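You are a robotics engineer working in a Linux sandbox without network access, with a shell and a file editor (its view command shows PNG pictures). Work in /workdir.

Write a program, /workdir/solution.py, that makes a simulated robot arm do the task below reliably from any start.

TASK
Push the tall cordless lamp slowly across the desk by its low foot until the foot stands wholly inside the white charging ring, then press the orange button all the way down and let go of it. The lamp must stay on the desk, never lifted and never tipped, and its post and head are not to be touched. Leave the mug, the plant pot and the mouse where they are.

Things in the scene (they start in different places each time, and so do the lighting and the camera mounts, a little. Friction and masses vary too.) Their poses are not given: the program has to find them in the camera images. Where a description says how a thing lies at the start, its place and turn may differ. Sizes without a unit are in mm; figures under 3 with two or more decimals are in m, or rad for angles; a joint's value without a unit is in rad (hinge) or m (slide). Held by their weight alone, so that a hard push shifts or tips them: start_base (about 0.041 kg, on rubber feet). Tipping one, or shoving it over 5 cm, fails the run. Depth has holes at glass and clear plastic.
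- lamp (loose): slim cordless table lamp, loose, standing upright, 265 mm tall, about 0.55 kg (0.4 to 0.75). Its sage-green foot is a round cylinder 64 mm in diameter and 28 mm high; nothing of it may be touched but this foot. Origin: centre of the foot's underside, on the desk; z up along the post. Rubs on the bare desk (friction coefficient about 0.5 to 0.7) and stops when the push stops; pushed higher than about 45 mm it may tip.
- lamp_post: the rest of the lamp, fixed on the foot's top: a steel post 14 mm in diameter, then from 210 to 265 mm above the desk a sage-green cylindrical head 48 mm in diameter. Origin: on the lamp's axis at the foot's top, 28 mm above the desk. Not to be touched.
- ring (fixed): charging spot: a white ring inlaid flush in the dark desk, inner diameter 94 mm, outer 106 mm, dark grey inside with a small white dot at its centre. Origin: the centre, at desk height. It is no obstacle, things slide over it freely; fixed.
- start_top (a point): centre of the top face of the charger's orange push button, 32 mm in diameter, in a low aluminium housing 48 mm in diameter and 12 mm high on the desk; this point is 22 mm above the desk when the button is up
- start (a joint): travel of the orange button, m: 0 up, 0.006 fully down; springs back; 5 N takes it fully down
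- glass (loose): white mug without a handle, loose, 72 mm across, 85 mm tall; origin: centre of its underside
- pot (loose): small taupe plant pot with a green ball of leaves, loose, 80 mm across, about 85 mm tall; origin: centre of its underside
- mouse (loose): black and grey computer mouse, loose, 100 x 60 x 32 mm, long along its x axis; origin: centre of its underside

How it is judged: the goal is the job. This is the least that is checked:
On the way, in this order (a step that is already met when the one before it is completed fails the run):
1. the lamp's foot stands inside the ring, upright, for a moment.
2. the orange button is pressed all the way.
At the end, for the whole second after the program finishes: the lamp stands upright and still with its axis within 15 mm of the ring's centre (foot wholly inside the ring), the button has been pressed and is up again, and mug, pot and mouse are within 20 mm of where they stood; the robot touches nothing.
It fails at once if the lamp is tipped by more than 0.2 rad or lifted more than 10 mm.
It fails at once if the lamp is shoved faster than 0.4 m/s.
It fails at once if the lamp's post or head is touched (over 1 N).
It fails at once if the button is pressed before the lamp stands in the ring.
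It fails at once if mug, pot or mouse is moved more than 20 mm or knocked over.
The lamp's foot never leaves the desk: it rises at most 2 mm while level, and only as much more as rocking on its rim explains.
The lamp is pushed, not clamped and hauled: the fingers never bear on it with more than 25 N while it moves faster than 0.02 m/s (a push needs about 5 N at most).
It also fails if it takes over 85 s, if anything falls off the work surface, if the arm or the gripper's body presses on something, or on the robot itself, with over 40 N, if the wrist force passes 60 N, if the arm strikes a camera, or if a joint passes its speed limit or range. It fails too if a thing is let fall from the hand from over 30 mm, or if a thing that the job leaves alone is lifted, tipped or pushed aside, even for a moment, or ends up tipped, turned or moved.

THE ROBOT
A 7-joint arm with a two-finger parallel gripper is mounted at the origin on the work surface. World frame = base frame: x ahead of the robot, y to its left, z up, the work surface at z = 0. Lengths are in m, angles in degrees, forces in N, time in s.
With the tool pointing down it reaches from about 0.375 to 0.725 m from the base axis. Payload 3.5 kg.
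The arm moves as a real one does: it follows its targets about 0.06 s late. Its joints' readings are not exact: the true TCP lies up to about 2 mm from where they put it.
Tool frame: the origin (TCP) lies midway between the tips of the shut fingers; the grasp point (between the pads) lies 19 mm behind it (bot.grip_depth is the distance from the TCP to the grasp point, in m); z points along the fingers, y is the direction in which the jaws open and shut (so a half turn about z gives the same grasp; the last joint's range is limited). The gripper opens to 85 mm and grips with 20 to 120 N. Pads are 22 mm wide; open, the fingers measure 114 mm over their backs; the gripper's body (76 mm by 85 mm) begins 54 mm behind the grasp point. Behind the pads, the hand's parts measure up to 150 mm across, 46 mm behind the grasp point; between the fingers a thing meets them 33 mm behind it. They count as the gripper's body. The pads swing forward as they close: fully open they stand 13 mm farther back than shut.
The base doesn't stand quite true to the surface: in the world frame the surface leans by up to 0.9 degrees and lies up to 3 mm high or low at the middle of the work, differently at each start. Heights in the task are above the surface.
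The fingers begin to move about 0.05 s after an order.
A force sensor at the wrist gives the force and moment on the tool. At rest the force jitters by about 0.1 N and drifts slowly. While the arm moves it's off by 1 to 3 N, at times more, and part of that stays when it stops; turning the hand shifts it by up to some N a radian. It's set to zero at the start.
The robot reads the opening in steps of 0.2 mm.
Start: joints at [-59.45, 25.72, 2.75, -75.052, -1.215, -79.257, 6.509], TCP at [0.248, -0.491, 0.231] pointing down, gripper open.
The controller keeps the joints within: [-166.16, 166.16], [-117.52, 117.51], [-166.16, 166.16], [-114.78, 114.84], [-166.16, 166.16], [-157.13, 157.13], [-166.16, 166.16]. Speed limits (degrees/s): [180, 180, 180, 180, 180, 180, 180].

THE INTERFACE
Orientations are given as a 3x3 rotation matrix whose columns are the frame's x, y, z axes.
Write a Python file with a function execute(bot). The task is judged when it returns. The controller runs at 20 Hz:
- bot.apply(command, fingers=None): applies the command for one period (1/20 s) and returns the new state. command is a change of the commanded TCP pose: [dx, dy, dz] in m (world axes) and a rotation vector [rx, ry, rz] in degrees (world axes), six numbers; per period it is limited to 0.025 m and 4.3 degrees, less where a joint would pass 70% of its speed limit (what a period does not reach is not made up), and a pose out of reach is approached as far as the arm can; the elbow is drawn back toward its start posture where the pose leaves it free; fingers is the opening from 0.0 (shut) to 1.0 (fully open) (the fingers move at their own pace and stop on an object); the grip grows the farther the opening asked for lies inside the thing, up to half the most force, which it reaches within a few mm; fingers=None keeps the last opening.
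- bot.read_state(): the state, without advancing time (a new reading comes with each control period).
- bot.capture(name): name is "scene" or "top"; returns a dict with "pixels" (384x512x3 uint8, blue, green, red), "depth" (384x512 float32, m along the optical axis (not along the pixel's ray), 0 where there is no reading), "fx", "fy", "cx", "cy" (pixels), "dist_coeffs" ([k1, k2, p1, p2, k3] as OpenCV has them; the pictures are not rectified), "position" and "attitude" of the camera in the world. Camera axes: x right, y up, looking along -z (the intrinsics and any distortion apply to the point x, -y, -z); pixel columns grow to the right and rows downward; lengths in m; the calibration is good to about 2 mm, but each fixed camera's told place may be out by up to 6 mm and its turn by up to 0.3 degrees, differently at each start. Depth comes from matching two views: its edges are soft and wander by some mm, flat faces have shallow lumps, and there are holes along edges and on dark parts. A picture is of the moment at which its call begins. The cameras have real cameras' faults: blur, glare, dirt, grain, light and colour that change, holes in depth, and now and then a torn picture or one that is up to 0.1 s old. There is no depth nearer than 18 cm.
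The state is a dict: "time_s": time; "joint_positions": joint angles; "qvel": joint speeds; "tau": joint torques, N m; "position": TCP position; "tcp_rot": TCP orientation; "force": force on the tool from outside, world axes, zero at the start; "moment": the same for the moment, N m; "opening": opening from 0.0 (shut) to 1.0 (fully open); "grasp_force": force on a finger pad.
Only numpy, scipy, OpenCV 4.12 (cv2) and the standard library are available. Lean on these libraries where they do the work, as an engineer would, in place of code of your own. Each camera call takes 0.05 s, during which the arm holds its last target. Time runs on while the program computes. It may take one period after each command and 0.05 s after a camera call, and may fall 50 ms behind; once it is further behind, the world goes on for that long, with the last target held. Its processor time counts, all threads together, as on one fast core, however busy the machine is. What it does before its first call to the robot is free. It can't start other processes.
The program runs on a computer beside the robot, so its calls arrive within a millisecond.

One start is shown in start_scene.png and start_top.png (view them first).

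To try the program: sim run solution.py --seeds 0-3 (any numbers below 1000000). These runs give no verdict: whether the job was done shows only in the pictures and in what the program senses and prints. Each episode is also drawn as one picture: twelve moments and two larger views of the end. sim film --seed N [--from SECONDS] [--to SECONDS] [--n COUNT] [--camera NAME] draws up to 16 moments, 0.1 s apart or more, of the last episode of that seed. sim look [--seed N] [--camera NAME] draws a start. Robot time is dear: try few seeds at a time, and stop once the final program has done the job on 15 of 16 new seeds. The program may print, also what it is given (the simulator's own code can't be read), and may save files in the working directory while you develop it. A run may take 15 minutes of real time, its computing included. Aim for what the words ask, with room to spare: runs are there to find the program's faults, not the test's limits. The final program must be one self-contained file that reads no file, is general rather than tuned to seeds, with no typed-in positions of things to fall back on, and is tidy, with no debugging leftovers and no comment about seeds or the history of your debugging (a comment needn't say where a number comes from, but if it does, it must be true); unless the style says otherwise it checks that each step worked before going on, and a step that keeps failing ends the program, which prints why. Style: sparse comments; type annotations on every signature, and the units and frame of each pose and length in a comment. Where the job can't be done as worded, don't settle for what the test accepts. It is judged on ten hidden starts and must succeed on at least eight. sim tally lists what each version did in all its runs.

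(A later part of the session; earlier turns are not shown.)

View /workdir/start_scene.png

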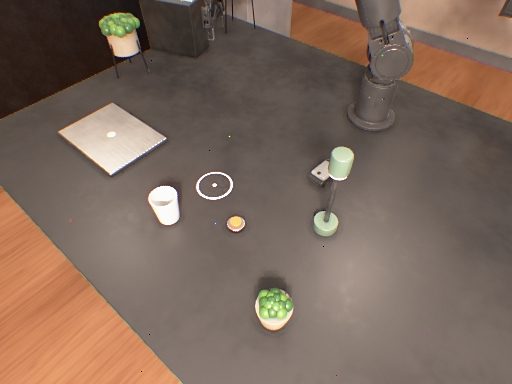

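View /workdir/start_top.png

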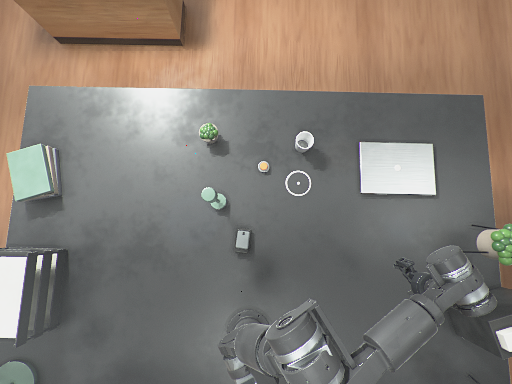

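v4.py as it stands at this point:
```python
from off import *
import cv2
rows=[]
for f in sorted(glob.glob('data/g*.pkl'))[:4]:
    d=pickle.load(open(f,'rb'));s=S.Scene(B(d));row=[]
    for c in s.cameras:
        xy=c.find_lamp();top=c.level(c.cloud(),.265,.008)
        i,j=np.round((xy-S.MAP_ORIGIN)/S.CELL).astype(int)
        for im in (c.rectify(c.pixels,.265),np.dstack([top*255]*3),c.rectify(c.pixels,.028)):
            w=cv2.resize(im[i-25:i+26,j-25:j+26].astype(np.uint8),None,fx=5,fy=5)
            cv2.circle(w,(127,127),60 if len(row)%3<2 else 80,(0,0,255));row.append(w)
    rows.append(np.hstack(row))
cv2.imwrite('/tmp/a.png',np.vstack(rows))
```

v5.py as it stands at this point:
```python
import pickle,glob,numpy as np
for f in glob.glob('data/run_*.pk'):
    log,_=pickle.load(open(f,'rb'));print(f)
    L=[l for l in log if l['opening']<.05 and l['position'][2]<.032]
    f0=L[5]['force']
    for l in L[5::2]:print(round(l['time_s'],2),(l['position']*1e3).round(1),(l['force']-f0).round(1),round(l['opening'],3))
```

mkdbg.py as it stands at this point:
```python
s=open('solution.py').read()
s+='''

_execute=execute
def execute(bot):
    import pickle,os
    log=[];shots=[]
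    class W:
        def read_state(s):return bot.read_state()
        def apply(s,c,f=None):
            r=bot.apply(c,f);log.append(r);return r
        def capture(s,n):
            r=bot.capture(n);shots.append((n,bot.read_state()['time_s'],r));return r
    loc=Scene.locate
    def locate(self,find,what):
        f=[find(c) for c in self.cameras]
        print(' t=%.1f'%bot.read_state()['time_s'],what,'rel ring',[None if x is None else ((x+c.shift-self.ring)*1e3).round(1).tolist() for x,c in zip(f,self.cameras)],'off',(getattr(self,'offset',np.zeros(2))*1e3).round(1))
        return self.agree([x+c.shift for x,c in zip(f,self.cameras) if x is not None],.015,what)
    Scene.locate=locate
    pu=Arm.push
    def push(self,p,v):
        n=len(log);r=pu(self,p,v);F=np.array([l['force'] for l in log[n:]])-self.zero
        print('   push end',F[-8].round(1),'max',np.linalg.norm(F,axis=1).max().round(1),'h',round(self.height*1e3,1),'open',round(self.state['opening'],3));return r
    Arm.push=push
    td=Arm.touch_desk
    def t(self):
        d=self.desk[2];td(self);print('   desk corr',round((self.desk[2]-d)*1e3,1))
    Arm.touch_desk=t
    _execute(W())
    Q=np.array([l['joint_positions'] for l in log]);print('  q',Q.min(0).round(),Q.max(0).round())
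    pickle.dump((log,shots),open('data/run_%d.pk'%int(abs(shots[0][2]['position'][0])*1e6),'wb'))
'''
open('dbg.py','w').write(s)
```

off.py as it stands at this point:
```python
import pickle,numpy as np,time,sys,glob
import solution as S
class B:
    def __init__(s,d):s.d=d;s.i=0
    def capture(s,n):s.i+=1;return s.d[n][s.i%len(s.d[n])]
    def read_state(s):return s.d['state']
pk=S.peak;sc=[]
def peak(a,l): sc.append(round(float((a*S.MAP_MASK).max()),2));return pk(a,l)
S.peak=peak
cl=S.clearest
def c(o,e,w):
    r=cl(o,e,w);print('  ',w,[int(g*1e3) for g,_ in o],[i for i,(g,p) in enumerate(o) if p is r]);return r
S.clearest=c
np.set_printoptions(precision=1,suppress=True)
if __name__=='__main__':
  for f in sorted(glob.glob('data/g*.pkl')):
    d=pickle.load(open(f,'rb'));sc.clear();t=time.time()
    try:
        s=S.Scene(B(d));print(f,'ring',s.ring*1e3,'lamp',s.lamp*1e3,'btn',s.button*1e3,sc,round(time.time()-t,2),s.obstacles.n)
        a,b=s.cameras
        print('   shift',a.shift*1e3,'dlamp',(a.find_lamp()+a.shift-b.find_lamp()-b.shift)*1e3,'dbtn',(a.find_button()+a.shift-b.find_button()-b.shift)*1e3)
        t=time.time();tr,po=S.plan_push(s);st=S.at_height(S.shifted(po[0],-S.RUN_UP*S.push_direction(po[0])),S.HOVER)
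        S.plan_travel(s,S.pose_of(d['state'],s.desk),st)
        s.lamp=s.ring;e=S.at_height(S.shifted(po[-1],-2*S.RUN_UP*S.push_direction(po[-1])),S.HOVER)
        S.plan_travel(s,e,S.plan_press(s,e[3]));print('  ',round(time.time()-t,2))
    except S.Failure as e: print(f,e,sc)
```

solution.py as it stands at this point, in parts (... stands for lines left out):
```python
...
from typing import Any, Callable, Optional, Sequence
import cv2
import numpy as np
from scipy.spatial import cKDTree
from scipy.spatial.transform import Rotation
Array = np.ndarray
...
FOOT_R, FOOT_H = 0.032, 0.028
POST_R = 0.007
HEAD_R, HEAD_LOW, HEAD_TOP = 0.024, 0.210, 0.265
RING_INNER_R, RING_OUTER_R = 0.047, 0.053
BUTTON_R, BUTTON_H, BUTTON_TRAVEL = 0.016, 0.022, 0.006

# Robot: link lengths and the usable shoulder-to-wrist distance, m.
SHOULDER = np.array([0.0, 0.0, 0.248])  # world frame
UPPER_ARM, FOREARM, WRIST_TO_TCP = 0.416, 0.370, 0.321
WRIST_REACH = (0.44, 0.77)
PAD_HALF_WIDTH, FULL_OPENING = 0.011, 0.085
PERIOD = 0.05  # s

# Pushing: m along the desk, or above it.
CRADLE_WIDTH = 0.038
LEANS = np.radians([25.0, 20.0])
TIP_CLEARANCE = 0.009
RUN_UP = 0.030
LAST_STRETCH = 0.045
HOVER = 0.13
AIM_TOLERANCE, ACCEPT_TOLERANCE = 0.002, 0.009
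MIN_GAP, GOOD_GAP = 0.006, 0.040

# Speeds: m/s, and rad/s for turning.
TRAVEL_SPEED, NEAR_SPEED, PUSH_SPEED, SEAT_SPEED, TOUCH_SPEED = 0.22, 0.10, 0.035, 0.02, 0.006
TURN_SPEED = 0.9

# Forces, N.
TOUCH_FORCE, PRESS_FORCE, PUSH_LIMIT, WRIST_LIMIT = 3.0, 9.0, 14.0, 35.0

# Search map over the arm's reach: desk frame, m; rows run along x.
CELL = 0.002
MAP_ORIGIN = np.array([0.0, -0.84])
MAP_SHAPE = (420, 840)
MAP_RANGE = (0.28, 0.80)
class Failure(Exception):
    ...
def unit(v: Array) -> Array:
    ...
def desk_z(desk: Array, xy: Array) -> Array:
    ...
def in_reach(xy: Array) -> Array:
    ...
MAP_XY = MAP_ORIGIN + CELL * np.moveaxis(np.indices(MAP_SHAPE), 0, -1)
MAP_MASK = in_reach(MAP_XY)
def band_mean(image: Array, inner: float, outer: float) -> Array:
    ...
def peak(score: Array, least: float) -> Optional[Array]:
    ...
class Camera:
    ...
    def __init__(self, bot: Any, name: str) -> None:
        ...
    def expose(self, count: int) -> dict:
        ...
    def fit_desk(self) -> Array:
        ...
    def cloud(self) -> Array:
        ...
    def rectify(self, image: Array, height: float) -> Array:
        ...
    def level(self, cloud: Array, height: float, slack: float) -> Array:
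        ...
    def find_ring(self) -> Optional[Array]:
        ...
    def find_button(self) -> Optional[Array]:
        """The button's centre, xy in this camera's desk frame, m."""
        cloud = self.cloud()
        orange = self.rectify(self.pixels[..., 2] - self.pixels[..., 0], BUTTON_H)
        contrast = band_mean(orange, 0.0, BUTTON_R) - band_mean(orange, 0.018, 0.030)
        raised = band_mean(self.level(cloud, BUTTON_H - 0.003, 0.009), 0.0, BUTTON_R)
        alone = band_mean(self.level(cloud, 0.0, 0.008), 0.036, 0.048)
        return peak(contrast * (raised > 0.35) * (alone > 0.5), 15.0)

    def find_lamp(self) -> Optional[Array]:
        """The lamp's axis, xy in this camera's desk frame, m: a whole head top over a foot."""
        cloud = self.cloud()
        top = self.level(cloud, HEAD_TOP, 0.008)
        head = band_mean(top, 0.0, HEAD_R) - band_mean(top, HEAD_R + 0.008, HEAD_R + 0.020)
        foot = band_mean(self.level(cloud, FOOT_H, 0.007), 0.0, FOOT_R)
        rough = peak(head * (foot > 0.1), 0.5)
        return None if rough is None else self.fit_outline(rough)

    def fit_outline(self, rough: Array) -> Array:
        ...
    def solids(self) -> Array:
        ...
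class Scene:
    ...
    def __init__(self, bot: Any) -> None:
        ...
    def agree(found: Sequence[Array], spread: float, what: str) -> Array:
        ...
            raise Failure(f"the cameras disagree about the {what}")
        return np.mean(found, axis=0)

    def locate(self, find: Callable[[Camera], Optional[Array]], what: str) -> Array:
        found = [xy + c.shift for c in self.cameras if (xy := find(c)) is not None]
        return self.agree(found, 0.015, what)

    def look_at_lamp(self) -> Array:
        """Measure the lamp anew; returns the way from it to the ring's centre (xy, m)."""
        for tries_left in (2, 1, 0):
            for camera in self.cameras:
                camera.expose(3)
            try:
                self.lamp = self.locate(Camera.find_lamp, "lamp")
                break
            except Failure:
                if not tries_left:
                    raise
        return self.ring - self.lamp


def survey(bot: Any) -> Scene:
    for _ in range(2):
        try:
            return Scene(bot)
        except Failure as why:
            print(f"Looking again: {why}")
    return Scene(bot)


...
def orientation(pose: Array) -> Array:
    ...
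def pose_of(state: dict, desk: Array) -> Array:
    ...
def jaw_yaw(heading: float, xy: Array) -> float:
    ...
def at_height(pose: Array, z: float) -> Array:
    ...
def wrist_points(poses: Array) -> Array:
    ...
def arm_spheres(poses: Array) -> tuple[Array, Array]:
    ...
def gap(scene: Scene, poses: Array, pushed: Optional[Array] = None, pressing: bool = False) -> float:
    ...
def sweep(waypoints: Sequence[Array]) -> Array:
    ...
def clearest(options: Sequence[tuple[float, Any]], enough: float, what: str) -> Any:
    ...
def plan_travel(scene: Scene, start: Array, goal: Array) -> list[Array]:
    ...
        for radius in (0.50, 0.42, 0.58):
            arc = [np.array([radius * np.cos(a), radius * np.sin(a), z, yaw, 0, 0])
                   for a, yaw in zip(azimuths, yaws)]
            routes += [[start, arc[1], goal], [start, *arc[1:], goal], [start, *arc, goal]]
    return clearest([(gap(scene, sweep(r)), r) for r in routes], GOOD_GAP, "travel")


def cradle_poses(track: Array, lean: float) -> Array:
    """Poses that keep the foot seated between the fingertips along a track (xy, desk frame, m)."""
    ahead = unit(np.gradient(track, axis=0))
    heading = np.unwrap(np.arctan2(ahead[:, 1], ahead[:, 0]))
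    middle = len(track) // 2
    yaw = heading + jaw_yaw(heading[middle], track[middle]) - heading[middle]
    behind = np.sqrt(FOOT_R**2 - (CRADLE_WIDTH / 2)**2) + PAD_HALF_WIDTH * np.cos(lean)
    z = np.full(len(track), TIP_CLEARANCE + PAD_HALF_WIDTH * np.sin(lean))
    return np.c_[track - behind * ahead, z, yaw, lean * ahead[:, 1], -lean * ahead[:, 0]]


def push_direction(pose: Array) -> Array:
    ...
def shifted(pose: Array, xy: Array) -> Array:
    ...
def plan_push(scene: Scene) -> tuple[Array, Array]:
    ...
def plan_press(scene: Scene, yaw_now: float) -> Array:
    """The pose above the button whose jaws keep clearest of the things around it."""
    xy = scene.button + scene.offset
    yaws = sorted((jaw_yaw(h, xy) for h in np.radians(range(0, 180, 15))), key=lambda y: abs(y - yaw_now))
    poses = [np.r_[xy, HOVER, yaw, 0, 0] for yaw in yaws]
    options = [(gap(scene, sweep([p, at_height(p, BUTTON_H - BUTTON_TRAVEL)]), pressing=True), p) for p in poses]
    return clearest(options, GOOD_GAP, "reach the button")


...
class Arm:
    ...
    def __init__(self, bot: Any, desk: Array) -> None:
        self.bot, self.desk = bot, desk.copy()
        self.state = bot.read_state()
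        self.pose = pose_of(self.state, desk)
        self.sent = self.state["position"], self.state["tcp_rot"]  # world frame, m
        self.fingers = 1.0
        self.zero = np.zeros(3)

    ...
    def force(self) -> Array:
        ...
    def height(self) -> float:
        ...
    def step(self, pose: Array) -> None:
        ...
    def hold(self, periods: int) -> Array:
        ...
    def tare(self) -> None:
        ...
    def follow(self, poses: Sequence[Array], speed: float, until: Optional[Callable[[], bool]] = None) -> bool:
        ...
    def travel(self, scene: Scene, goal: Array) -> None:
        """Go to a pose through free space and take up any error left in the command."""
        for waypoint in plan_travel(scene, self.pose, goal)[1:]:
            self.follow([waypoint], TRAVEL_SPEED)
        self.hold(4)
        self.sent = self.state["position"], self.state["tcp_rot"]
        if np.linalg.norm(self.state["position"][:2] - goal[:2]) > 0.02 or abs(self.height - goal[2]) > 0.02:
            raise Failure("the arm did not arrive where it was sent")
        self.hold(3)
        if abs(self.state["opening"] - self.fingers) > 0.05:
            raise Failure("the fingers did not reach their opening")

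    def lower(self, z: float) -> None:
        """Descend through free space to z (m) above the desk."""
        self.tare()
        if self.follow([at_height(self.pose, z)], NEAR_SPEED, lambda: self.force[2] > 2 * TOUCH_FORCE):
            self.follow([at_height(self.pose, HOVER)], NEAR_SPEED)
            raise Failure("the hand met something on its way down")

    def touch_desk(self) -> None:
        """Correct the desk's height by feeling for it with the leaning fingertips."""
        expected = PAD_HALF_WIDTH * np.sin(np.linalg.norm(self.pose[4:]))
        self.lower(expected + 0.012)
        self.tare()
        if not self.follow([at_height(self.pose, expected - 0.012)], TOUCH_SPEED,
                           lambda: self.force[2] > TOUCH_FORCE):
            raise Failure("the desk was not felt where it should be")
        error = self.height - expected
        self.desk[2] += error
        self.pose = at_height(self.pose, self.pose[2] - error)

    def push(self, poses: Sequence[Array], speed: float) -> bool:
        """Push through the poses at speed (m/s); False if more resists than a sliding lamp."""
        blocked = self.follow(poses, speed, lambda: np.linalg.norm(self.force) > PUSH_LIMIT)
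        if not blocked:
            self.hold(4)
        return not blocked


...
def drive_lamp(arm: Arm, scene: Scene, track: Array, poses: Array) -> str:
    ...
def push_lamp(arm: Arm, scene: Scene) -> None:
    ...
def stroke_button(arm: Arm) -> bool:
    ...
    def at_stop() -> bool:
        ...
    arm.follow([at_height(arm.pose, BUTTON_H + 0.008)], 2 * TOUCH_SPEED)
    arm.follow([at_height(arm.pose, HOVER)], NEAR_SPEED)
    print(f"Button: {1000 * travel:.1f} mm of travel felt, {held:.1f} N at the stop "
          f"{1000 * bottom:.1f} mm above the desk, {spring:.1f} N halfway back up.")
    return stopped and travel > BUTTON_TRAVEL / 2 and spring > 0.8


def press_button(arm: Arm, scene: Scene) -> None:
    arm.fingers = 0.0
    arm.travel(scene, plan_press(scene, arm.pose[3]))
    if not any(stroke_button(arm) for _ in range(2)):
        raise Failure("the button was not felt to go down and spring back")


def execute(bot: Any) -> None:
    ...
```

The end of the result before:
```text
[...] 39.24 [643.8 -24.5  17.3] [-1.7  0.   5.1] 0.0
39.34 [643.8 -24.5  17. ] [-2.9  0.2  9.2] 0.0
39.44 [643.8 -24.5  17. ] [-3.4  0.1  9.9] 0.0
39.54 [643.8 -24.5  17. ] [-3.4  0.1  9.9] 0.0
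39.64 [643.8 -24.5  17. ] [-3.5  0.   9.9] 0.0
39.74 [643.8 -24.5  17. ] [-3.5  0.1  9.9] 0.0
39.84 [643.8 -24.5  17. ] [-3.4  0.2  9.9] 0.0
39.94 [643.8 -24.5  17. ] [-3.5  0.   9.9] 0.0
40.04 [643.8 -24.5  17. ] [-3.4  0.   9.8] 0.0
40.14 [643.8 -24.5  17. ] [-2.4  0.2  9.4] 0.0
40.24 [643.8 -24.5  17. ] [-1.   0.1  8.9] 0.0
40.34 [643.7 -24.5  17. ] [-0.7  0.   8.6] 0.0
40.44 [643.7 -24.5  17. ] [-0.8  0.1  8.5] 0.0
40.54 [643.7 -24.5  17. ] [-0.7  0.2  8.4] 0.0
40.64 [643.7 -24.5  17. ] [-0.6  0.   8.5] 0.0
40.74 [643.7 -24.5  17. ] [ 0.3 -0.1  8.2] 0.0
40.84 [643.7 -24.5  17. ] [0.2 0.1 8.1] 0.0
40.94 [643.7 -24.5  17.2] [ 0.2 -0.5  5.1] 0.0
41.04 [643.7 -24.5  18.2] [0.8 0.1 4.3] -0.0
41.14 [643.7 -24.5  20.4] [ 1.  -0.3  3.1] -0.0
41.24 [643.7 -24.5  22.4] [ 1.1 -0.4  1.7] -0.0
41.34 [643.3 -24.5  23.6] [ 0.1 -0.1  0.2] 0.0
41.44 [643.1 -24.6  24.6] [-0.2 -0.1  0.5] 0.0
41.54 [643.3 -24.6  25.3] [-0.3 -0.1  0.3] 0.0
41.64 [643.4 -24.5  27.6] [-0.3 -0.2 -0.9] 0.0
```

```bash
cd /workdir; python3 - <<'E'
s=open('solution.py').read()
def rep(a,b):
    global s
    assert a in s,a
    s=s.replace(a,b)
rep("CRADLE_WIDTH = 0.038\n","CRADLE_WIDTH, PAD_SETBACK = 0.038, 0.003  # opening, and how far the tips then stand behind the TCP\n")
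rep("3.0, 9.0, 14.0","3.0, 10.0, 14.0")
rep('''def cradle_poses(''','''def seat_distance(lean: float) -> float:
    """How far (m, along the desk) a seated foot's axis lies ahead of the TCP at a lean (rad)."""
    return np.sqrt(FOOT_R**2 - (CRADLE_WIDTH / 2)**2) + PAD_HALF_WIDTH * np.cos(lean) - PAD_SETBACK * np.sin(lean)


def tip_drop(lean: float) -> float:
    """How far (m) the fingertips' lowest corners lie below the TCP at a lean (rad)."""
    return PAD_HALF_WIDTH * np.sin(lean) - PAD_SETBACK * np.cos(lean)


def cradle_poses(''')
rep('''    behind = np.sqrt(FOOT_R**2 - (CRADLE_WIDTH / 2)**2) + PAD_HALF_WIDTH * np.cos(lean)
    z = np.full(len(track), TIP_CLEARANCE + PAD_HALF_WIDTH * np.sin(lean))
    return np.c_[track - behind * ahead,''','''    z = np.full(len(track), TIP_CLEARANCE + tip_drop(lean))
    return np.c_[track - seat_distance(lean) * ahead,''')
rep("expected = PAD_HALF_WIDTH * np.sin(np.linalg.norm(self.pose[4:]))","expected = tip_drop(np.linalg.norm(self.pose[4:]))")
rep('''        self.hold(4)
        self.sent =''','''        self.hold(12)
        self.sent =''')
a=s.index("    def push(self");b=s.index("def press_button")
s=s[:a]+'''    def push(self, poses: Sequence[Array], speed: float) -> None:
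        """Push through the poses at speed (m/s), unless more resists than a sliding lamp."""
        if self.follow(poses, speed, lambda: np.linalg.norm(self.force) > PUSH_LIMIT):
            raise Failure("the push was blocked")
        self.hold(5)

    def seat(self) -> Array:
        """Where the axis of a foot seated between the fingertips is now, xy, world frame, m."""
        lean = np.linalg.norm(self.pose[4:])
        return self.state["position"][:2] + seat_distance(lean) * push_direction(self.pose)


# ---------------------------------------------------------------- the job


def drive_lamp(arm: Arm, scene: Scene, track: Array, poses: Array) -> None:
    """Push the lamp along its track (xy, desk frame, m), then by sight to the ring's centre."""
    gone = np.r_[0, np.cumsum(np.linalg.norm(np.diff(track, axis=0), axis=1))]
    last = int(np.searchsorted(gone, gone[-1] - LAST_STRETCH))
    seated = min(int(np.searchsorted(gone, SEATING)), last)
    done = 0
    for stop in sorted({seated, (seated + last) // 2, last}):
        arm.push(poses[done:stop + 1], PUSH_SPEED if done else SEAT_SPEED)
        scene.look_at_lamp()
        if np.linalg.norm(arm.seat() - scene.lamp - scene.offset) > 0.02:
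            raise Failure("the foot is not seated between the fingers")
        if gone[stop] >= SEATING:
            scene.offset = arm.seat() - scene.lamp
        done = stop

    way = scene.ring - scene.lamp
    ahead = push_direction(arm.pose)
    aside = np.array([-ahead[1], ahead[0]])
    for _ in range(3):
        advance = way @ ahead
        if advance < AIM_TOLERANCE:
            return
        # The cradle only holds the foot while the push stays near its own direction.
        drift = np.clip(way @ aside, -0.4 * advance, 0.4 * advance)
        arm.push([shifted(arm.pose, advance * ahead + drift * aside)], SEAT_SPEED)
        way = scene.look_at_lamp()


def push_lamp(arm: Arm, scene: Scene) -> None:
    for _ in range(3):
        track, poses = plan_push(scene)
        start = shifted(poses[0], -RUN_UP * push_direction(poses[0]))
        arm.fingers = CRADLE_WIDTH / FULL_OPENING
        arm.travel(scene, at_height(start, HOVER))
        arm.touch_desk()
        arm.follow([start], SEAT_SPEED)
        arm.tare()
        try:
            drive_lamp(arm, scene, track, poses)
        except Failure as why:
            print(f"Backing off: {why}.")

        back = -RUN_UP * push_direction(arm.pose)
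        arm.follow([shifted(arm.pose, back)], PUSH_SPEED)
        arm.follow([at_height(shifted(arm.pose, back), HOVER)], NEAR_SPEED)
        arm.hold(3)
        miss = np.linalg.norm(scene.look_at_lamp())
        print(f"The lamp stands {1000 * miss:.1f} mm from the ring's centre.")
        if miss < ACCEPT_TOLERANCE:
            return
    raise Failure("three pushes did not bring the lamp into the ring")


def stroke_button(arm: Arm) -> bool:
    """Press down and come back up; True if the stop was felt, and the spring both ways."""
    clear = BUTTON_H + 0.010
    arm.lower(clear)
    arm.tare()
    sprung = []  # TCP heights above the desk (m) at which the button pushed back

    def feel(limit: float) -> bool:
        """Note whether the button pushes back; True once it does so with over limit (N)."""
        if arm.force[2] > SPRING_FORCE:
            sprung.append(arm.height)
        return arm.force[2] > limit

    lowest = at_height(arm.pose, BUTTON_H - BUTTON_TRAVEL - 0.010)
    stopped = arm.follow([lowest], TOUCH_SPEED, lambda: feel(PRESS_FORCE))
    held = arm.hold(8)[2] - arm.zero[2]
    bottom = arm.height
    down = max(sprung, default=bottom) - bottom
    sprung.clear()
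    arm.follow([at_height(arm.pose, clear)], 2 * TOUCH_SPEED, lambda: feel(np.inf))
    up = max(sprung, default=bottom) - bottom
    arm.follow([at_height(arm.pose, HOVER)], NEAR_SPEED)
    print(f"Button: felt for {1000 * down:.1f} mm going down and {1000 * up:.1f} mm coming up, "
          f"{held:.1f} N at the stop, {1000 * bottom:.1f} mm above the desk.")
    return stopped and min(down, up) > BUTTON_TRAVEL / 2


'''+s[b:]
rep("LAST_STRETCH = 0.045","SEATING, LAST_STRETCH = 0.035, 0.045")
rep("TOUCH_FORCE, PRESS_FORCE, PUSH_LIMIT, WRIST_LIMIT = 3.0,","SPRING_FORCE, TOUCH_FORCE, PRESS_FORCE, PUSH_LIMIT, WRIST_LIMIT = 1.0, 3.0,")
rep('again: {why}")','again: {why}.")')
open('solution.py','w').write(s)
E
cat > v6.py <<'E'
from off import *
import off,cv2
def peak(a,l):
    a=a*S.MAP_MASK;p=off.pk(a,l);b=a*(np.linalg.norm(S.MAP_XY-(p if p is not None else 9),axis=2)>.04)
    sc.append((round(float(a.max()),2),round(float(b.max()),2)));return p
S.peak=peak
for f in sorted(glob.glob('data/g*.pkl')):
    sc.clear();S.Scene(B(pickle.load(open(f,'rb'))));print(sc)
E
python3 v6.py
cat > v7.py <<'E'
from off import *
import off,cv2,os
def peak(a,l):
    a=a*S.MAP_MASK;p=off.pk(a,l);b=a*(np.linalg.norm(S.MAP_XY-(p if p is not None else 9),axis=2)>.04)
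    sc.append((round(float(a.max()),2),round(float(b.max()),2)));return p
S.peak=peak
rows=[]
for f in sorted(glob.glob('data/run_*.pk'),key=os.path.getmtime)[-int(sys.argv[1]):]:
    log,shots=pickle.load(open(f,'rb'))
    class R:
        i=0
        def capture(s,n):s.i+=1;assert shots[s.i-1][0]==n;return shots[s.i-1][2]
        def read_state(s):return log[0]
    r=R();s=S.Scene(r);sc.clear();row=[];allr=[]
    while r.i<len(shots):
        s.look_at_lamp();row=[]
        for c in s.cameras:
            i,j=np.round((s.ring-c.shift-S.MAP_ORIGIN)/S.CELL).astype(int)
            row.append(cv2.resize(c.rectify(c.pixels,0.)[i-40:i+41,j-40:j+41].astype(np.uint8),None,fx=3,fy=3))
        allr.append(np.hstack(row))
    print(f,sc);rows.append(np.hstack(allr[-3:]))
cv2.imwrite('/tmp/a.png',np.vstack(rows))
E
python3 v7.py 2
```

View /tmp/a.png

```text
[(0.93, 0.18), (0.92, 0.26), (113.6, 5.43), (71.16, 17.57), (0.75, 0.0), (0.87, 0.0)]
[(0.91, 0.23), (0.92, 0.19), (112.69, 7.26), (67.76, 14.7), (0.71, 0.0), (0.73, 0.0)]
[(0.91, 0.23), (0.93, 0.23), (75.37, 4.32), (89.48, 14.47), (0.78, 0.0), (0.92, 0.0)]
[(0.92, 0.23), (0.92, 0.22), (108.09, 5.58), (76.63, 20.03), (0.73, 0.0), (0.9, 0.0)]
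[(0.91, 0.34), (0.94, 0.2), (81.09, 11.39), (89.91, 16.0), (0.76, 0.0), (0.9, 0.0)]
[(0.92, 0.18), (0.94, 0.2), (101.53, 6.22), (77.27, 20.07), (0.7, 0.0), (0.9, 0.0)]
[(0.92, 0.21), (0.93, 0.2), (114.49, 4.31), (99.11, 22.12), (0.68, 0.0), (0.9, 0.0)]
[(0.92, 0.23), (0.9, 0.27), (111.14, 4.56), (66.32, 18.53), (0.82, 0.0), (0.81, 0.0)]
data/run_413267.pk [(0.71, 0.0), (0.91, 0.0), (0.68, 0.0), (0.92, 0.0), (0.7, 0.01), (0.9, 0.0), (0.69, 0.0), (0.84, 0.04), (0.7, 0.01), (0.84, 0.0), (0.7, 0.0), (0.36, 0.36)]
data/run_406592.pk [(0.7, 0.0), (0.89, 0.0), (0.72, 0.0), (0.88, 0.0), (0.76, 0.01), (0.87, 0.0), (0.71, 0.0), (0.85, 0.0), (0.73, 0.0), (0.85, 0.0), (0.77, 0.0), (0.87, 0.24)]
```

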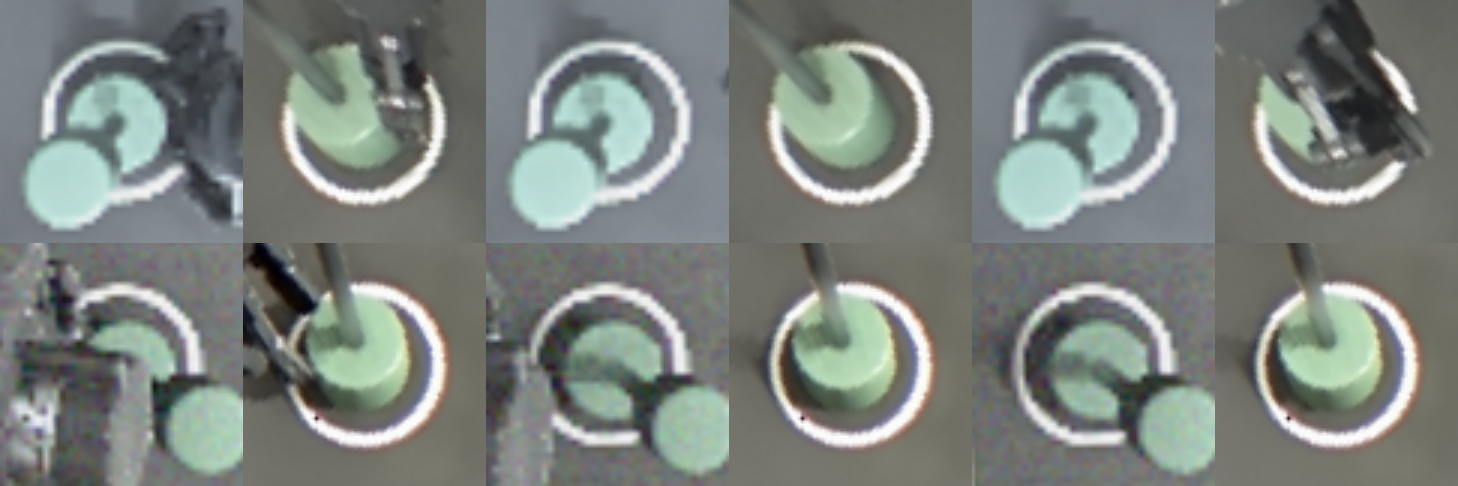

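```bash
cd /workdir; sed -i 's/(alone > 0.5), 15.0)/(alone > 0.5), 32.0)/; s/(foot > 0.1), 0.5)/(foot > 0.1), 0.55)/' solution.py; python3 mkdbg.py
cp dbg.py f1.py; cat >> f1.py <<'E'
_sv=survey
def survey(bot):
    s=_sv(bot);s.offset=np.array([-.012,0.]);return s
E
cp dbg.py f2.py; cat >> f2.py <<'E'
_dl=drive_lamp;_n=[]
def drive_lamp(arm,scene,t,p):
    r=scene.ring.copy()
    if not _n: scene.ring=r+[.02,0]
    _n.append(1)
    try:_dl(arm,scene,t,p)
    finally: scene.ring=r
E
sim run f1.py --seeds 7; sim run f2.py --seeds 3
```

```text
seed 7: ran (42.72 s, 1.37 s of it while the program computed)
  peaks (forces smoothed over 0.04 s; joint_speed as a share of its limit): {'wrist_N': 11.95, 'joint_speed': 0.16}
  printed:
     t=0.8 button rel ring [[134.4, -287.6], [136.7, -287.5]] off [0. 0.]
     t=0.9 lamp rel ring [[47.8, -373.8], [48.9, -376.7]] off [0. 0.]
       desk corr 3.1
       push end [ 0.3 -0.6 -0.1] max 1.3 h 10.6 open 0.447
     t=13.4 lamp rel ring [[36.1, -330.6], [36.3, -331.3]] off [-12.   0.]
       push end [-0.2 -0.6 -0.4] max 1.4 h 10.6 open 0.447
     t=18.6 lamp rel ring [[9.0, -189.7], [9.6, -190.8]] off [-5.2 -6.1]
       push end [-0.1 -0.5 -0.1] max 1.8 h 10.6 open 0.447
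     t=23.9 lamp rel ring [[-11.0, -43.1], [-9.1, -43.8]] off [ 2.8 -0.5]
       push end [-0.2 -0.8  1.2] max 2.0 h 10.6 open 0.447
     t=27.1 lamp rel ring [[-2.0, -1.4], [1.6, -0.3]] off [ 3.3 -0.8]
     t=30.5 lamp rel ring [[-2.0, -1.0], [1.7, 0.0]] off [ 3.3 -0.8]
    The lamp stands 0.5 mm from the ring's centre.
    Button: felt for 6.2 mm going down and 5.8 mm coming up, 11.3 N at the stop, 16.9 mm above the desk.
     t=41.4 lamp rel ring [[-2.2, -1.5], [1.7, 0.8]] off [ 3.3 -0.8]
    Done: button pressed, lamp 0.4 mm from the ring's centre.
      q [-59.  26.   3. -92.  -6. -91.   7.] [  3.  55.  17. -55.  22. -52.  93.]
seed 7 drawn, picture: /workdir/pics/film_12_7.png
1 run
seed 3: stopped at 49.98 s: the program stopped with an error, or used up its computing time (49.98 s, 1.93 s of it while the program computed)
  peaks (forces smoothed over 0.04 s; joint_speed as a share of its limit): {'wrist_N': 5.26, 'joint_speed': 0.69}
  printed:
    Traceback (most recent call last):
      File "/workdir/f2.py", line 672, in execute
        pickle.dump((log,shots),open('data/run_%d.pk'%int(abs(shots[0][2]['position'][0])*1e6),'wb'))
        ~~~~~~~~~~~^^^^^^^^^^^^^^^^^^^^^^^^^^^^^^^^^^^^^^^^^^^^^^^^^^^^^^^^^^^^^^^^^^^^^^^^^^^^^^^^^^
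    OSError: [Errno 27] File too large
     t=0.8 button rel ring [[134.6, -195.6], [138.4, -194.7]] off [0. 0.]
     t=0.9 lamp rel ring [[-57.3, -374.1], [-54.9, -374.2]] off [0. 0.]
       desk corr -3.2
       push end [-0.2 -1.3  0.3] max 2.1 h 11.0 open 0.447
     t=15.4 lamp rel ring [[-70.0, -336.1], [-67.5, -335.8]] off [0. 0.]
       push end [ 0.5 -1.8  1.6] max 2.6 h 11.0 open 0.447
     t=20.6 lamp rel ring [[-48.8, -191.1], [-45.4, -190.7]] off [-1.6  0.1]
       push end [ 0.3 -0.5  0. ] max 3.0 h 11.1 open 0.447
     t=25.8 lamp rel ring [[-22.2, -42.7], [-24.4, -43.9]] off [-1.5  0.9]
       push end [-0.3 -0.9  0.5] max 1.9 h 11.0 open 0.447
     t=29.3 lamp rel ring [[-4.5, -3.3], [1.1, -1.0]] off [-3.2  0. ]
       push end [-0.5 -1.4  0.5] max 1.6 h 11.0 open 0.447
     t=30.4 lamp rel ring [[-4.0, -0.8], [0.8, 1.5]] off [-3.2  0. ]
     t=33.8 lamp rel ring [[16.9, -0.3], [21.6, 1.1]] off [-3.2  0. ]
    The lamp stands 19.2 mm from the ring's centre.
       desk corr 1.6
       push end [ 0.2 -0.   0.2] max 1.6 h 11.3 open 0.447
     t=45.1 lamp rel ring [None, None] off [-3.2  0. ]
     t=45.5 lamp rel ring [None, None] off [-3.2  0. ]
     t=45.9 lamp rel ring [None, None] off [-3.2  0. ]
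    Backing off: the lamp was not found.
     t=49.2 lamp rel ring [None, None] off [-3.2  0. ]
     t=49.6 lamp rel ring [None, None] off [-3.2  0. ]
     t=50.0 lamp rel ring [None, None] off [-3.2  0. ]
    Stopped: the lamp was not found.
      q [ -59.   23.    2. -103.  -47. -126. -125.] [ 16.  72.  63.  -9.  29. -42.  27.]
seed 3 drawn, picture: /workdir/pics/film_13_3.png
1 run
```

View /workdir/pics/film_13_3.png

```bash
cd /workdir; ls -la data; cat > v8.py <<'E'
import pickle,numpy as np,solution as S
log,_=pickle.load(open('data/probe.pk','rb'))
for l in log[::25]:
    w=l['position']-.321*l['tcp_rot'][:,2];print(np.linalg.norm(w-S.SHOULDER).round(3),l['joint_positions'].round())
E
python3 v8.py
```

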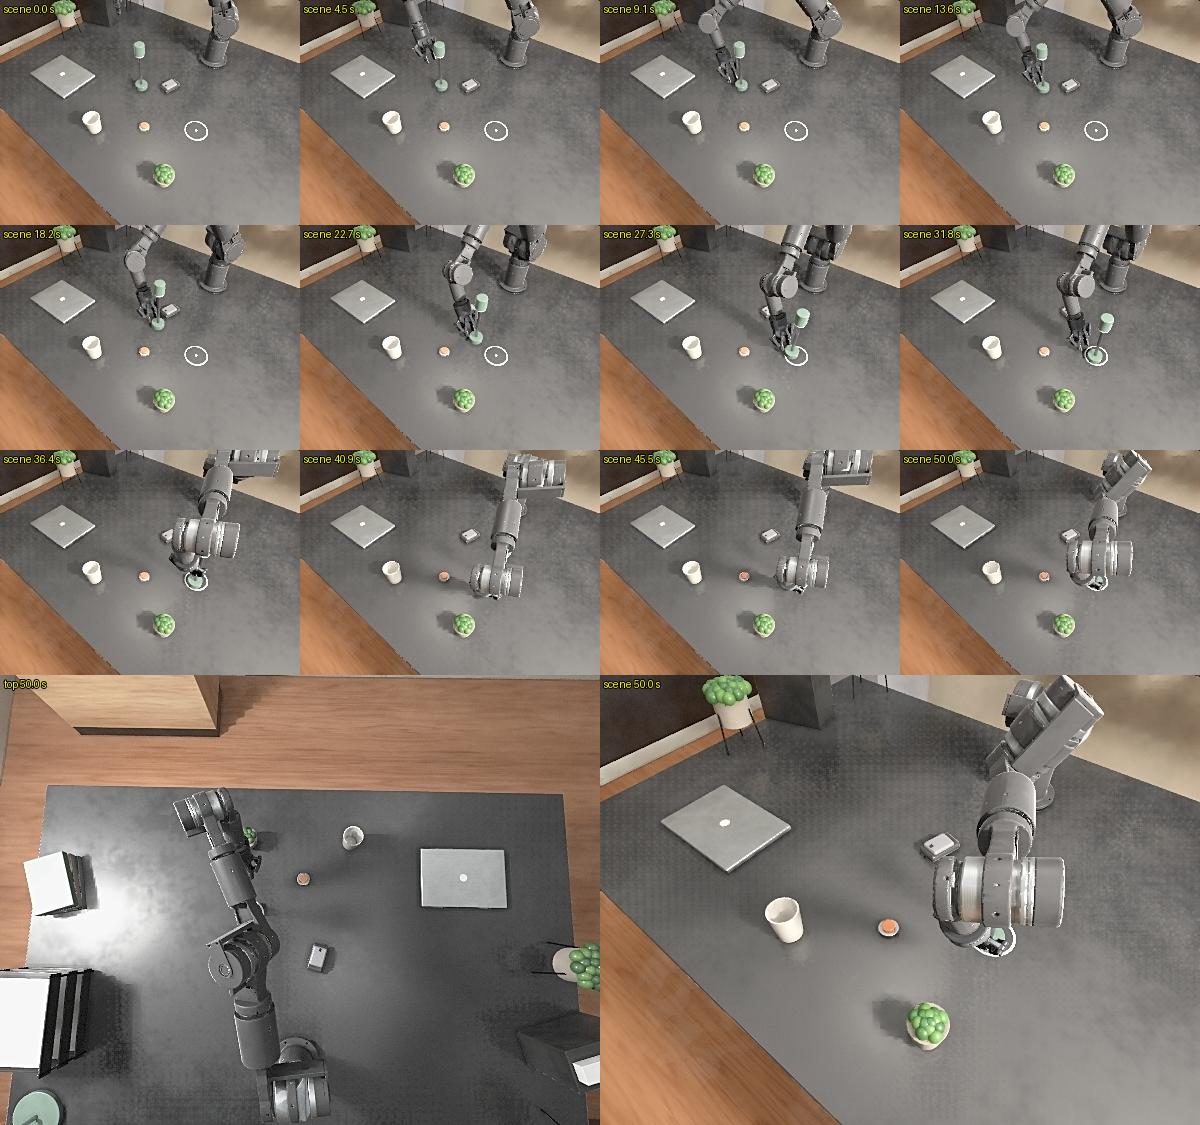

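```text
total 381892
drwxr-xr-x 2 agent agent     4096 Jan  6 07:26 .
drwxr-xr-x 4 agent agent     4096 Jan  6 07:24 ..
-rw-r--r-- 1 agent agent 13767308 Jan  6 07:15 g00.pkl
-rw-r--r-- 1 agent agent 13767308 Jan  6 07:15 g01.pkl
-rw-r--r-- 1 agent agent 13767308 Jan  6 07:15 g02.pkl
-rw-r--r-- 1 agent agent 13767308 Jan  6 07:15 g03.pkl
-rw-r--r-- 1 agent agent 13767308 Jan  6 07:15 g04.pkl
-rw-r--r-- 1 agent agent 13767308 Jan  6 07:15 g05.pkl
-rw-r--r-- 1 agent agent 13767308 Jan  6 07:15 g06.pkl
-rw-r--r-- 1 agent agent 13767308 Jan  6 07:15 g07.pkl
-rw-r--r-- 1 agent agent 22433275 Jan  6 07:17 probe.pk
-rw-r--r-- 1 agent agent 63761995 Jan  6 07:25 run_386817.pk
-rw-r--r-- 1 agent agent 67108864 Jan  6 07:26 run_404878.pk
-rw-r--r-- 1 agent agent 63787879 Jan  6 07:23 run_406592.pk
-rw-r--r-- 1 agent agent 63784995 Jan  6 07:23 run_413267.pk
0.629 [-59.  26.   3. -75.  -1. -79.   7.]
0.64 [-56.  15.   3. -72.  -1. -92.   8.]
0.594 [-41.   6.   9. -84.  -1. -90.   1.]
0.596 [-20.   5.  15. -85.  -1. -90.  -4.]
0.593 [-13.   5.  11. -84.   3. -88. -19.]
0.62 [ -5.  11.  16. -77.  14. -86. -65.]
0.628 [ -1.  16.  15. -75.  17. -85. -77.]
0.574 [ -4.  32.  15. -85.  30. -61. -95.]
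0.56 [  -5.   41.   16.  -88.   32.  -52. -102.]
0.559 [  -5.   41.   16.  -88.   32.  -52. -103.]
0.559 [  -5.   42.   16.  -88.   32.  -51. -103.]
0.558 [  -5.   43.   16.  -88.   32.  -50. -104.]
0.558 [  -5.   43.   16.  -88.   32.  -50. -104.]
0.574 [ -4.  33.  15. -85.  31. -61. -96.]
0.556 [  9.  30.   4. -88.  25. -54. -58.]
0.616 [ 25.  38. -10. -74.   8. -66.  10.]
0.627 [ 22.  39.  -4. -74.   2. -67.   8.]
0.627 [ 13.  40.  10. -78.  -7. -63. -46.]
0.634 [ 12.  42.  10. -76.  -8. -62. -64.]
0.728 [  7.  51.   9. -48.  -7. -81. -46.]
0.666 [ 20.  43.  -3. -65.  -6. -65.  -9.]
0.657 [ 47.  49. -21. -66. -11. -69.  68.]
0.736 [ 50.  62. -18. -41. -12. -99. 121.]
0.757 [  48.   68.   -9.  -33.  -17. -104.  132.]
0.779 [  45.   76.   -2.  -21.  -24. -108.  132.]
0.797 [  31.   67.   81.  -19. -104. -134.  125.]
```

```bash
cd /workdir; rm data/run_*; python3 - <<'E'
s=open('solution.py').read()
def rep(a,b):
    global s
    assert a in s,a
    s=s.replace(a,b)
rep("WRIST_REACH = (0.44, 0.77)","WRIST_REACH = (0.44, 0.76)")
rep("LEANS = np.radians([25.0, 20.0])","LEANS = np.radians([25.0, 21.0, 18.0])")
a=s.index("    def look_at_lamp");b=s.index("def survey")
s=s[:a]+'''    def sight_lamp(self) -> bool:
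        """Measure the lamp anew; False if it is hidden or the cameras disagree."""
        for _ in range(2):
            for camera in self.cameras:
                camera.expose(3)
            try:
                self.lamp = self.locate(Camera.find_lamp, "lamp")
                return True
            except Failure:
                continue
        return False


'''+s[b:]
rep('''        self.pose = pose_of(self.state, desk)
''','''        self.pose = self.home = pose_of(self.state, desk)
''')
a=s.index("def drive_lamp");b=s.index("def push_lamp")
s=s[:a]+'''def follow_lamp(arm: Arm, scene: Scene, seated: bool) -> None:
    """Update the lamp's place during a push: by sight, or from the hand while it is hidden."""
    if not scene.sight_lamp():
        scene.lamp = arm.seat() - scene.offset
    elif np.linalg.norm(arm.seat() - scene.lamp - scene.offset) > 0.022:
        raise Failure("the foot is not seated between the fingers")
    elif seated:
        scene.offset = arm.seat() - scene.lamp


def lamp_miss(arm: Arm, scene: Scene) -> float:
    """Distance (m) from the lamp's axis to the ring's centre; the arm makes way if it hides them."""
    arm.hold(3)
    if not scene.sight_lamp():
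        arm.travel(scene, arm.home)
        if not scene.sight_lamp():
            raise Failure("the lamp cannot be seen")
    return float(np.linalg.norm(scene.ring - scene.lamp))


def drive_lamp(arm: Arm, scene: Scene, track: Array, poses: Array) -> None:
    """Push the lamp along its track (xy, desk frame, m), then by sight to the ring's centre."""
    gone = np.r_[0, np.cumsum(np.linalg.norm(np.diff(track, axis=0), axis=1))]
    last = int(np.searchsorted(gone, gone[-1] - LAST_STRETCH))
    first = min(int(np.searchsorted(gone, SEATING)), last)
    planned, done, correction = scene.offset, 0, np.zeros(2)
    for stop in sorted({first, (first + last) // 2, last}):
        blend = np.linspace(correction, scene.offset - planned, stop + 1 - done)
        arm.push([shifted(p, c) for p, c in zip(poses[done:], blend)], PUSH_SPEED if done else SEAT_SPEED)
        follow_lamp(arm, scene, seated=gone[stop] >= SEATING)
        done, correction = stop, blend[-1]

    ahead = push_direction(arm.pose)
    aside = np.array([-ahead[1], ahead[0]])
    for _ in range(3):
        way = scene.ring - scene.lamp
        advance = way @ ahead
        if advance < AIM_TOLERANCE:
            return
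        # The cradle only holds the foot while the push stays near its own direction.
        drift = np.clip(way @ aside, -0.4 * advance, 0.4 * advance)
        arm.push([shifted(arm.pose, advance * ahead + drift * aside)], SEAT_SPEED)
        follow_lamp(arm, scene, seated=False)


'''+s[b:]
rep('''        arm.hold(3)
        miss = np.linalg.norm(scene.look_at_lamp())
        print''','''        miss = lamp_miss(arm, scene)
        print''')
rep('''        arm.hold(3)
        miss = np.linalg.norm(scene.look_at_lamp())
''','''        miss = lamp_miss(arm, scene)
''')
open('solution.py','w').write(s)
s=open('mkdbg.py').read()
s=s.replace(";shots.append((n,bot.read_state()['time_s'],r))","")
s=s[:s.index("    pickle.dump")]+"'''\nopen('dbg.py','w').write(s)\n"
open('mkdbg.py','w').write(s)
s=open('off.py').read()
s=s.replace("s.lamp=s.ring;","print('   span',[round(float(np.linalg.norm(S.wrist_points(p[None])-S.SHOULDER)),3) for p in (st,np.r_[s.button,S.HOVER,0,0,0])]);s.lamp=s.ring;")
open('off.py','w').write(s)
E
python3 off.py | grep -E "span|push|Fail"; python3 mkdbg.py
cp dbg.py f2.py; cat >> f2.py <<'E'
_dl=drive_lamp;_n=[]
def drive_lamp(arm,scene,t,p):
    r=scene.ring.copy()
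    if not _n: scene.ring=r+[.02,0]
    _n.append(1)
    try:_dl(arm,scene,t,p)
    finally: scene.ring=r
E
```

```text
   push the lamp [19, 9, 25, -1000, 25, -1000, 25, 19, 9, 19, -1000, 19, -1000, 19, 15, 9, 15, -1000, 15, -1000, 15] [0]
   span [0.602, 0.678]
   push the lamp [25, 24, 25, 9, 25, -1000, 25, 19, 19, 19, 10, 19, -1000, 19, 15, 15, 15, 10, 15, -1000, 15] [0]
   span [0.658, 0.731]
   push the lamp [25, 25, 16, 22, 6, 5, -1000, 19, 19, 17, 19, 5, 5, -12, 15, 15, 15, 15, 5, 5, -11] [0]
   span [0.659, 0.673]
   push the lamp [25, 25, 17, -1000, 2, -1000, -20, 19, 19, 17, 19, 2, -1000, -20, 15, 15, 15, 15, 2, -1000, -20] [0]
   span [0.727, 0.705]
   push the lamp [25, 25, 25, 25, 25, 20, -1000, 19, 19, 19, 19, 19, 19, -1000, 15, 15, 15, 15, 15, 15, 15] [0]
   span [0.708, 0.731]
   push the lamp [25, 25, 25, 25, 17, 25, -5, 19, 19, 19, 19, 18, 19, -5, 15, 15, 15, 15, 15, 15, -5] [0]
   span [0.677, 0.714]
   push the lamp [25, 25, 25, 25, 17, -1000, 1, 19, 19, 19, 19, 17, -1000, 1, 15, 15, 15, 15, 15, 15, 1] [0]
   span [0.715, 0.695]
   push the lamp [25, 25, 25, 25, 25, 25, 25, 19, 19, 19, 19, 19, 19, 19, 15, 15, 15, 15, 15, 15, 15] [0]
   span [0.64, 0.743]
```

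```bash
cd /workdir; python3 - <<'E'
s=open('solution.py').read()
def rep(a,b):
    global s
    assert a in s,a
    s=s.replace(a,b)
rep("poses = [np.r_[xy, HOVER, yaw, 0, 0] for yaw in yaws]","poses = [np.r_[xy, z, yaw, 0, 0] for z in (HOVER, HOVER / 2) for yaw in yaws]")
rep("    clear = BUTTON_H + 0.010\n","    above, clear = arm.pose, BUTTON_H + 0.010\n")
rep('''    arm.follow([at_height(arm.pose, HOVER)], NEAR_SPEED)
    print(f"Button''','''    arm.follow([above], NEAR_SPEED)
    print(f"Button''')
rep('''        self.tare()
        if self.follow([at_height(self.pose, z)], NEAR_SPEED, lambda: self.force[2] > 2 * TOUCH_FORCE):
            self.follow([at_height(self.pose, HOVER)], NEAR_SPEED)''','''        above = self.pose
        self.tare()
        if self.follow([at_height(above, z)], NEAR_SPEED, lambda: self.force[2] > 2 * TOUCH_FORCE):
            self.follow([above], NEAR_SPEED)''')
open('solution.py','w').write(s)
E
tail -8 f2.py > tail.txt; python3 mkdbg.py; cat dbg.py > f2.py; cat >> f2.py <<'E'
_dl=drive_lamp;_n=[]
def drive_lamp(arm,scene,t,p):
    r=scene.ring.copy()
    if not _n: scene.ring=r+[.02,0]
    _n.append(1)
    try:_dl(arm,scene,t,p)
    finally: scene.ring=r
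E
sim run f2.py --seeds 3; sim run dbg.py --seeds 4-5
```

```text
seed 3: ran (68.81 s, 1.41 s of it while the program computed)
  peaks (forces smoothed over 0.04 s; joint_speed as a share of its limit): {'wrist_N': 11.22, 'joint_speed': 0.41}
  printed:
     t=0.7 button rel ring [[134.6, -195.6], [138.3, -194.7]] off [0. 0.]
     t=0.8 lamp rel ring [[-57.3, -374.3], [-55.4, -374.4]] off [0. 0.]
       desk corr -3.2
       push end [-0.1 -1.1  0.2] max 2.0 h 11.0 open 0.447
     t=15.2 lamp rel ring [[-70.3, -337.1], [-67.9, -336.7]] off [0. 0.]
       push end [ 0.2 -1.4  1.5] max 2.6 h 11.0 open 0.447
     t=20.4 lamp rel ring [[-49.9, -190.0], [-47.3, -189.9]] off [-1.5  0.8]
       push end [ 0.1 -1.1  0. ] max 3.1 h 11.1 open 0.447
     t=25.6 lamp rel ring [[-27.0, -43.8], [-25.9, -43.2]] off [-1.6  0.7]
       push end [-0.6 -1.2  0.9] max 2.1 h 11.0 open 0.447
     t=29.1 lamp rel ring [[-3.1, -1.8], [0.9, -0.3]] off [-1.6  0.8]
     t=32.4 lamp rel ring [[17.4, -0.2], [21.1, -0.0]] off [-1.6  0.8]
    The lamp stands 19.2 mm from the ring's centre.
       desk corr 1.4
       push end [0.2 0.2 0.2] max 0.7 h 11.2 open 0.447
     t=43.9 lamp rel ring [None, [21.7, 1.2]] off [-1.6  0.8]
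       push end [ 1.1  0.2 -0.3] max 1.6 h 11.2 open 0.447
     t=45.9 lamp rel ring [None, None] off [-1.6  0.8]
     t=46.2 lamp rel ring [None, None] off [-1.6  0.8]
     t=49.5 lamp rel ring [None, None] off [-1.6  0.8]
     t=49.9 lamp rel ring [None, None] off [-1.6  0.8]
     t=54.7 lamp rel ring [[-2.8, -1.1], [0.2, -0.9]] off [-1.6  0.8]
    The lamp stands 1.7 mm from the ring's centre.
    Button: felt for 6.1 mm going down and 6.1 mm coming up, 11.2 N at the stop, 16.1 mm above the desk.
     t=67.5 lamp rel ring [[-3.1, -1.0], [-0.0, -0.3]] off [-1.6  0.8]
    Done: button pressed, lamp 1.7 mm from the ring's centre.
      q [ -59.   22.  -10. -103.   -6. -107. -125.] [ 11.  63.  27. -37.  29. -43.  68.]
seed 3 drawn, picture: /workdir/pics/film_14_3.png
1 run
seed 4: ran (43.83 s, 0.98 s of it while the program computed)
  peaks (forces smoothed over 0.04 s; joint_speed as a share of its limit): {'wrist_N': 11.44, 'joint_speed': 0.3}
  printed:
     t=0.7 button rel ring [[120.0, 244.7], [121.1, 245.0]] off [0. 0.]
     t=0.8 lamp rel ring [[-51.3, 333.4], [-48.8, 334.1]] off [0. 0.]
       desk corr 5.0
       push end [0.1 0.8 0.3] max 1.5 h 10.9 open 0.447
     t=16.1 lamp rel ring [[-48.0, 296.4], [-45.4, 296.5]] off [0. 0.]
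       push end [0.1 0.9 0.7] max 1.6 h 10.8 open 0.447
     t=20.7 lamp rel ring [[-27.5, 169.5], [-23.0, 170.7]] off [ 2.9 -3. ]
       push end [0.1 1.1 1.2] max 2.5 h 10.9 open 0.447
     t=25.5 lamp rel ring [[-8.1, 39.0], [-3.4, 40.4]] off [ 3.  -3.9]
       push end [-0.1  0.8  1.5] max 2.5 h 10.9 open 0.447
     t=28.5 lamp rel ring [[-1.1, -1.5], [1.9, 1.8]] off [ 3.1 -4.9]
     t=31.8 lamp rel ring [[-0.2, -1.8], [0.1, -0.6]] off [ 3.1 -4.9]
    The lamp stands 1.2 mm from the ring's centre.
    Button: felt for 6.2 mm going down and 6.2 mm coming up, 11.3 N at the stop, 16.5 mm above the desk.
     t=42.5 lamp rel ring [[-1.0, -1.4], [1.3, -2.5]] off [ 3.1 -4.9]
    Done: button pressed, lamp 2.0 mm from the ring's centre.
      q [ -60.    3.  -12. -109.  -27.  -86.    7.] [ 40.  59.  17. -41.  -1. -45. 133.]
seed 5: ran (45.83 s, 1.02 s of it while the program computed)
  peaks (forces smoothed over 0.04 s; joint_speed as a share of its limit): {'wrist_N': 11.45, 'joint_speed': 0.34}
  printed:
     t=0.7 button rel ring [[120.0, 139.1], [122.7, 141.9]] off [0. 0.]
     t=0.9 lamp rel ring [[-26.5, 381.9], [-25.5, 383.7]] off [0. 0.]
       desk corr 2.4
       push end [-0.   0.8 -0.1] max 1.5 h 10.7 open 0.447
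     t=17.0 lamp rel ring [[-23.2, 344.0], [-21.6, 346.7]] off [0. 0.]
       push end [-0.1  0.9 -0.6] max 1.7 h 10.8 open 0.447
     t=22.2 lamp rel ring [[-14.0, 195.0], [-14.3, 196.2]] off [-0.8 -1.3]
       push end [ 0.   1.  -0.6] max 1.8 h 11.3 open 0.447
     t=27.7 lamp rel ring [[-3.8, 39.3], [-1.5, 39.2]] off [ 0.3 -2.2]
       push end [-0.4  0.9  0.7] max 2.3 h 10.8 open 0.447
     t=30.6 lamp rel ring [[-0.8, -0.3], [0.8, -0.3]] off [ 0.7 -2.5]
     t=33.9 lamp rel ring [[-1.2, 0.6], [0.7, -0.2]] off [ 0.7 -2.5]
    The lamp stands 0.3 mm from the ring's centre.
    Button: felt for 6.1 mm going down and 5.2 mm coming up, 11.4 N at the stop, 15.6 mm above the desk.
     t=44.5 lamp rel ring [[2.0, -2.3], None] off [ 0.7 -2.5]
    Done: button pressed, lamp 3.1 mm from the ring's centre.
      q [-59.  12. -11. -98. -25. -91.   7.] [ 42.  58.  13. -46.  -1. -47. 137.]
seed 4 drawn, picture: /workdir/pics/film_16_4.png
seed 5 drawn, picture: /workdir/pics/film_16_5.png
2 run
```

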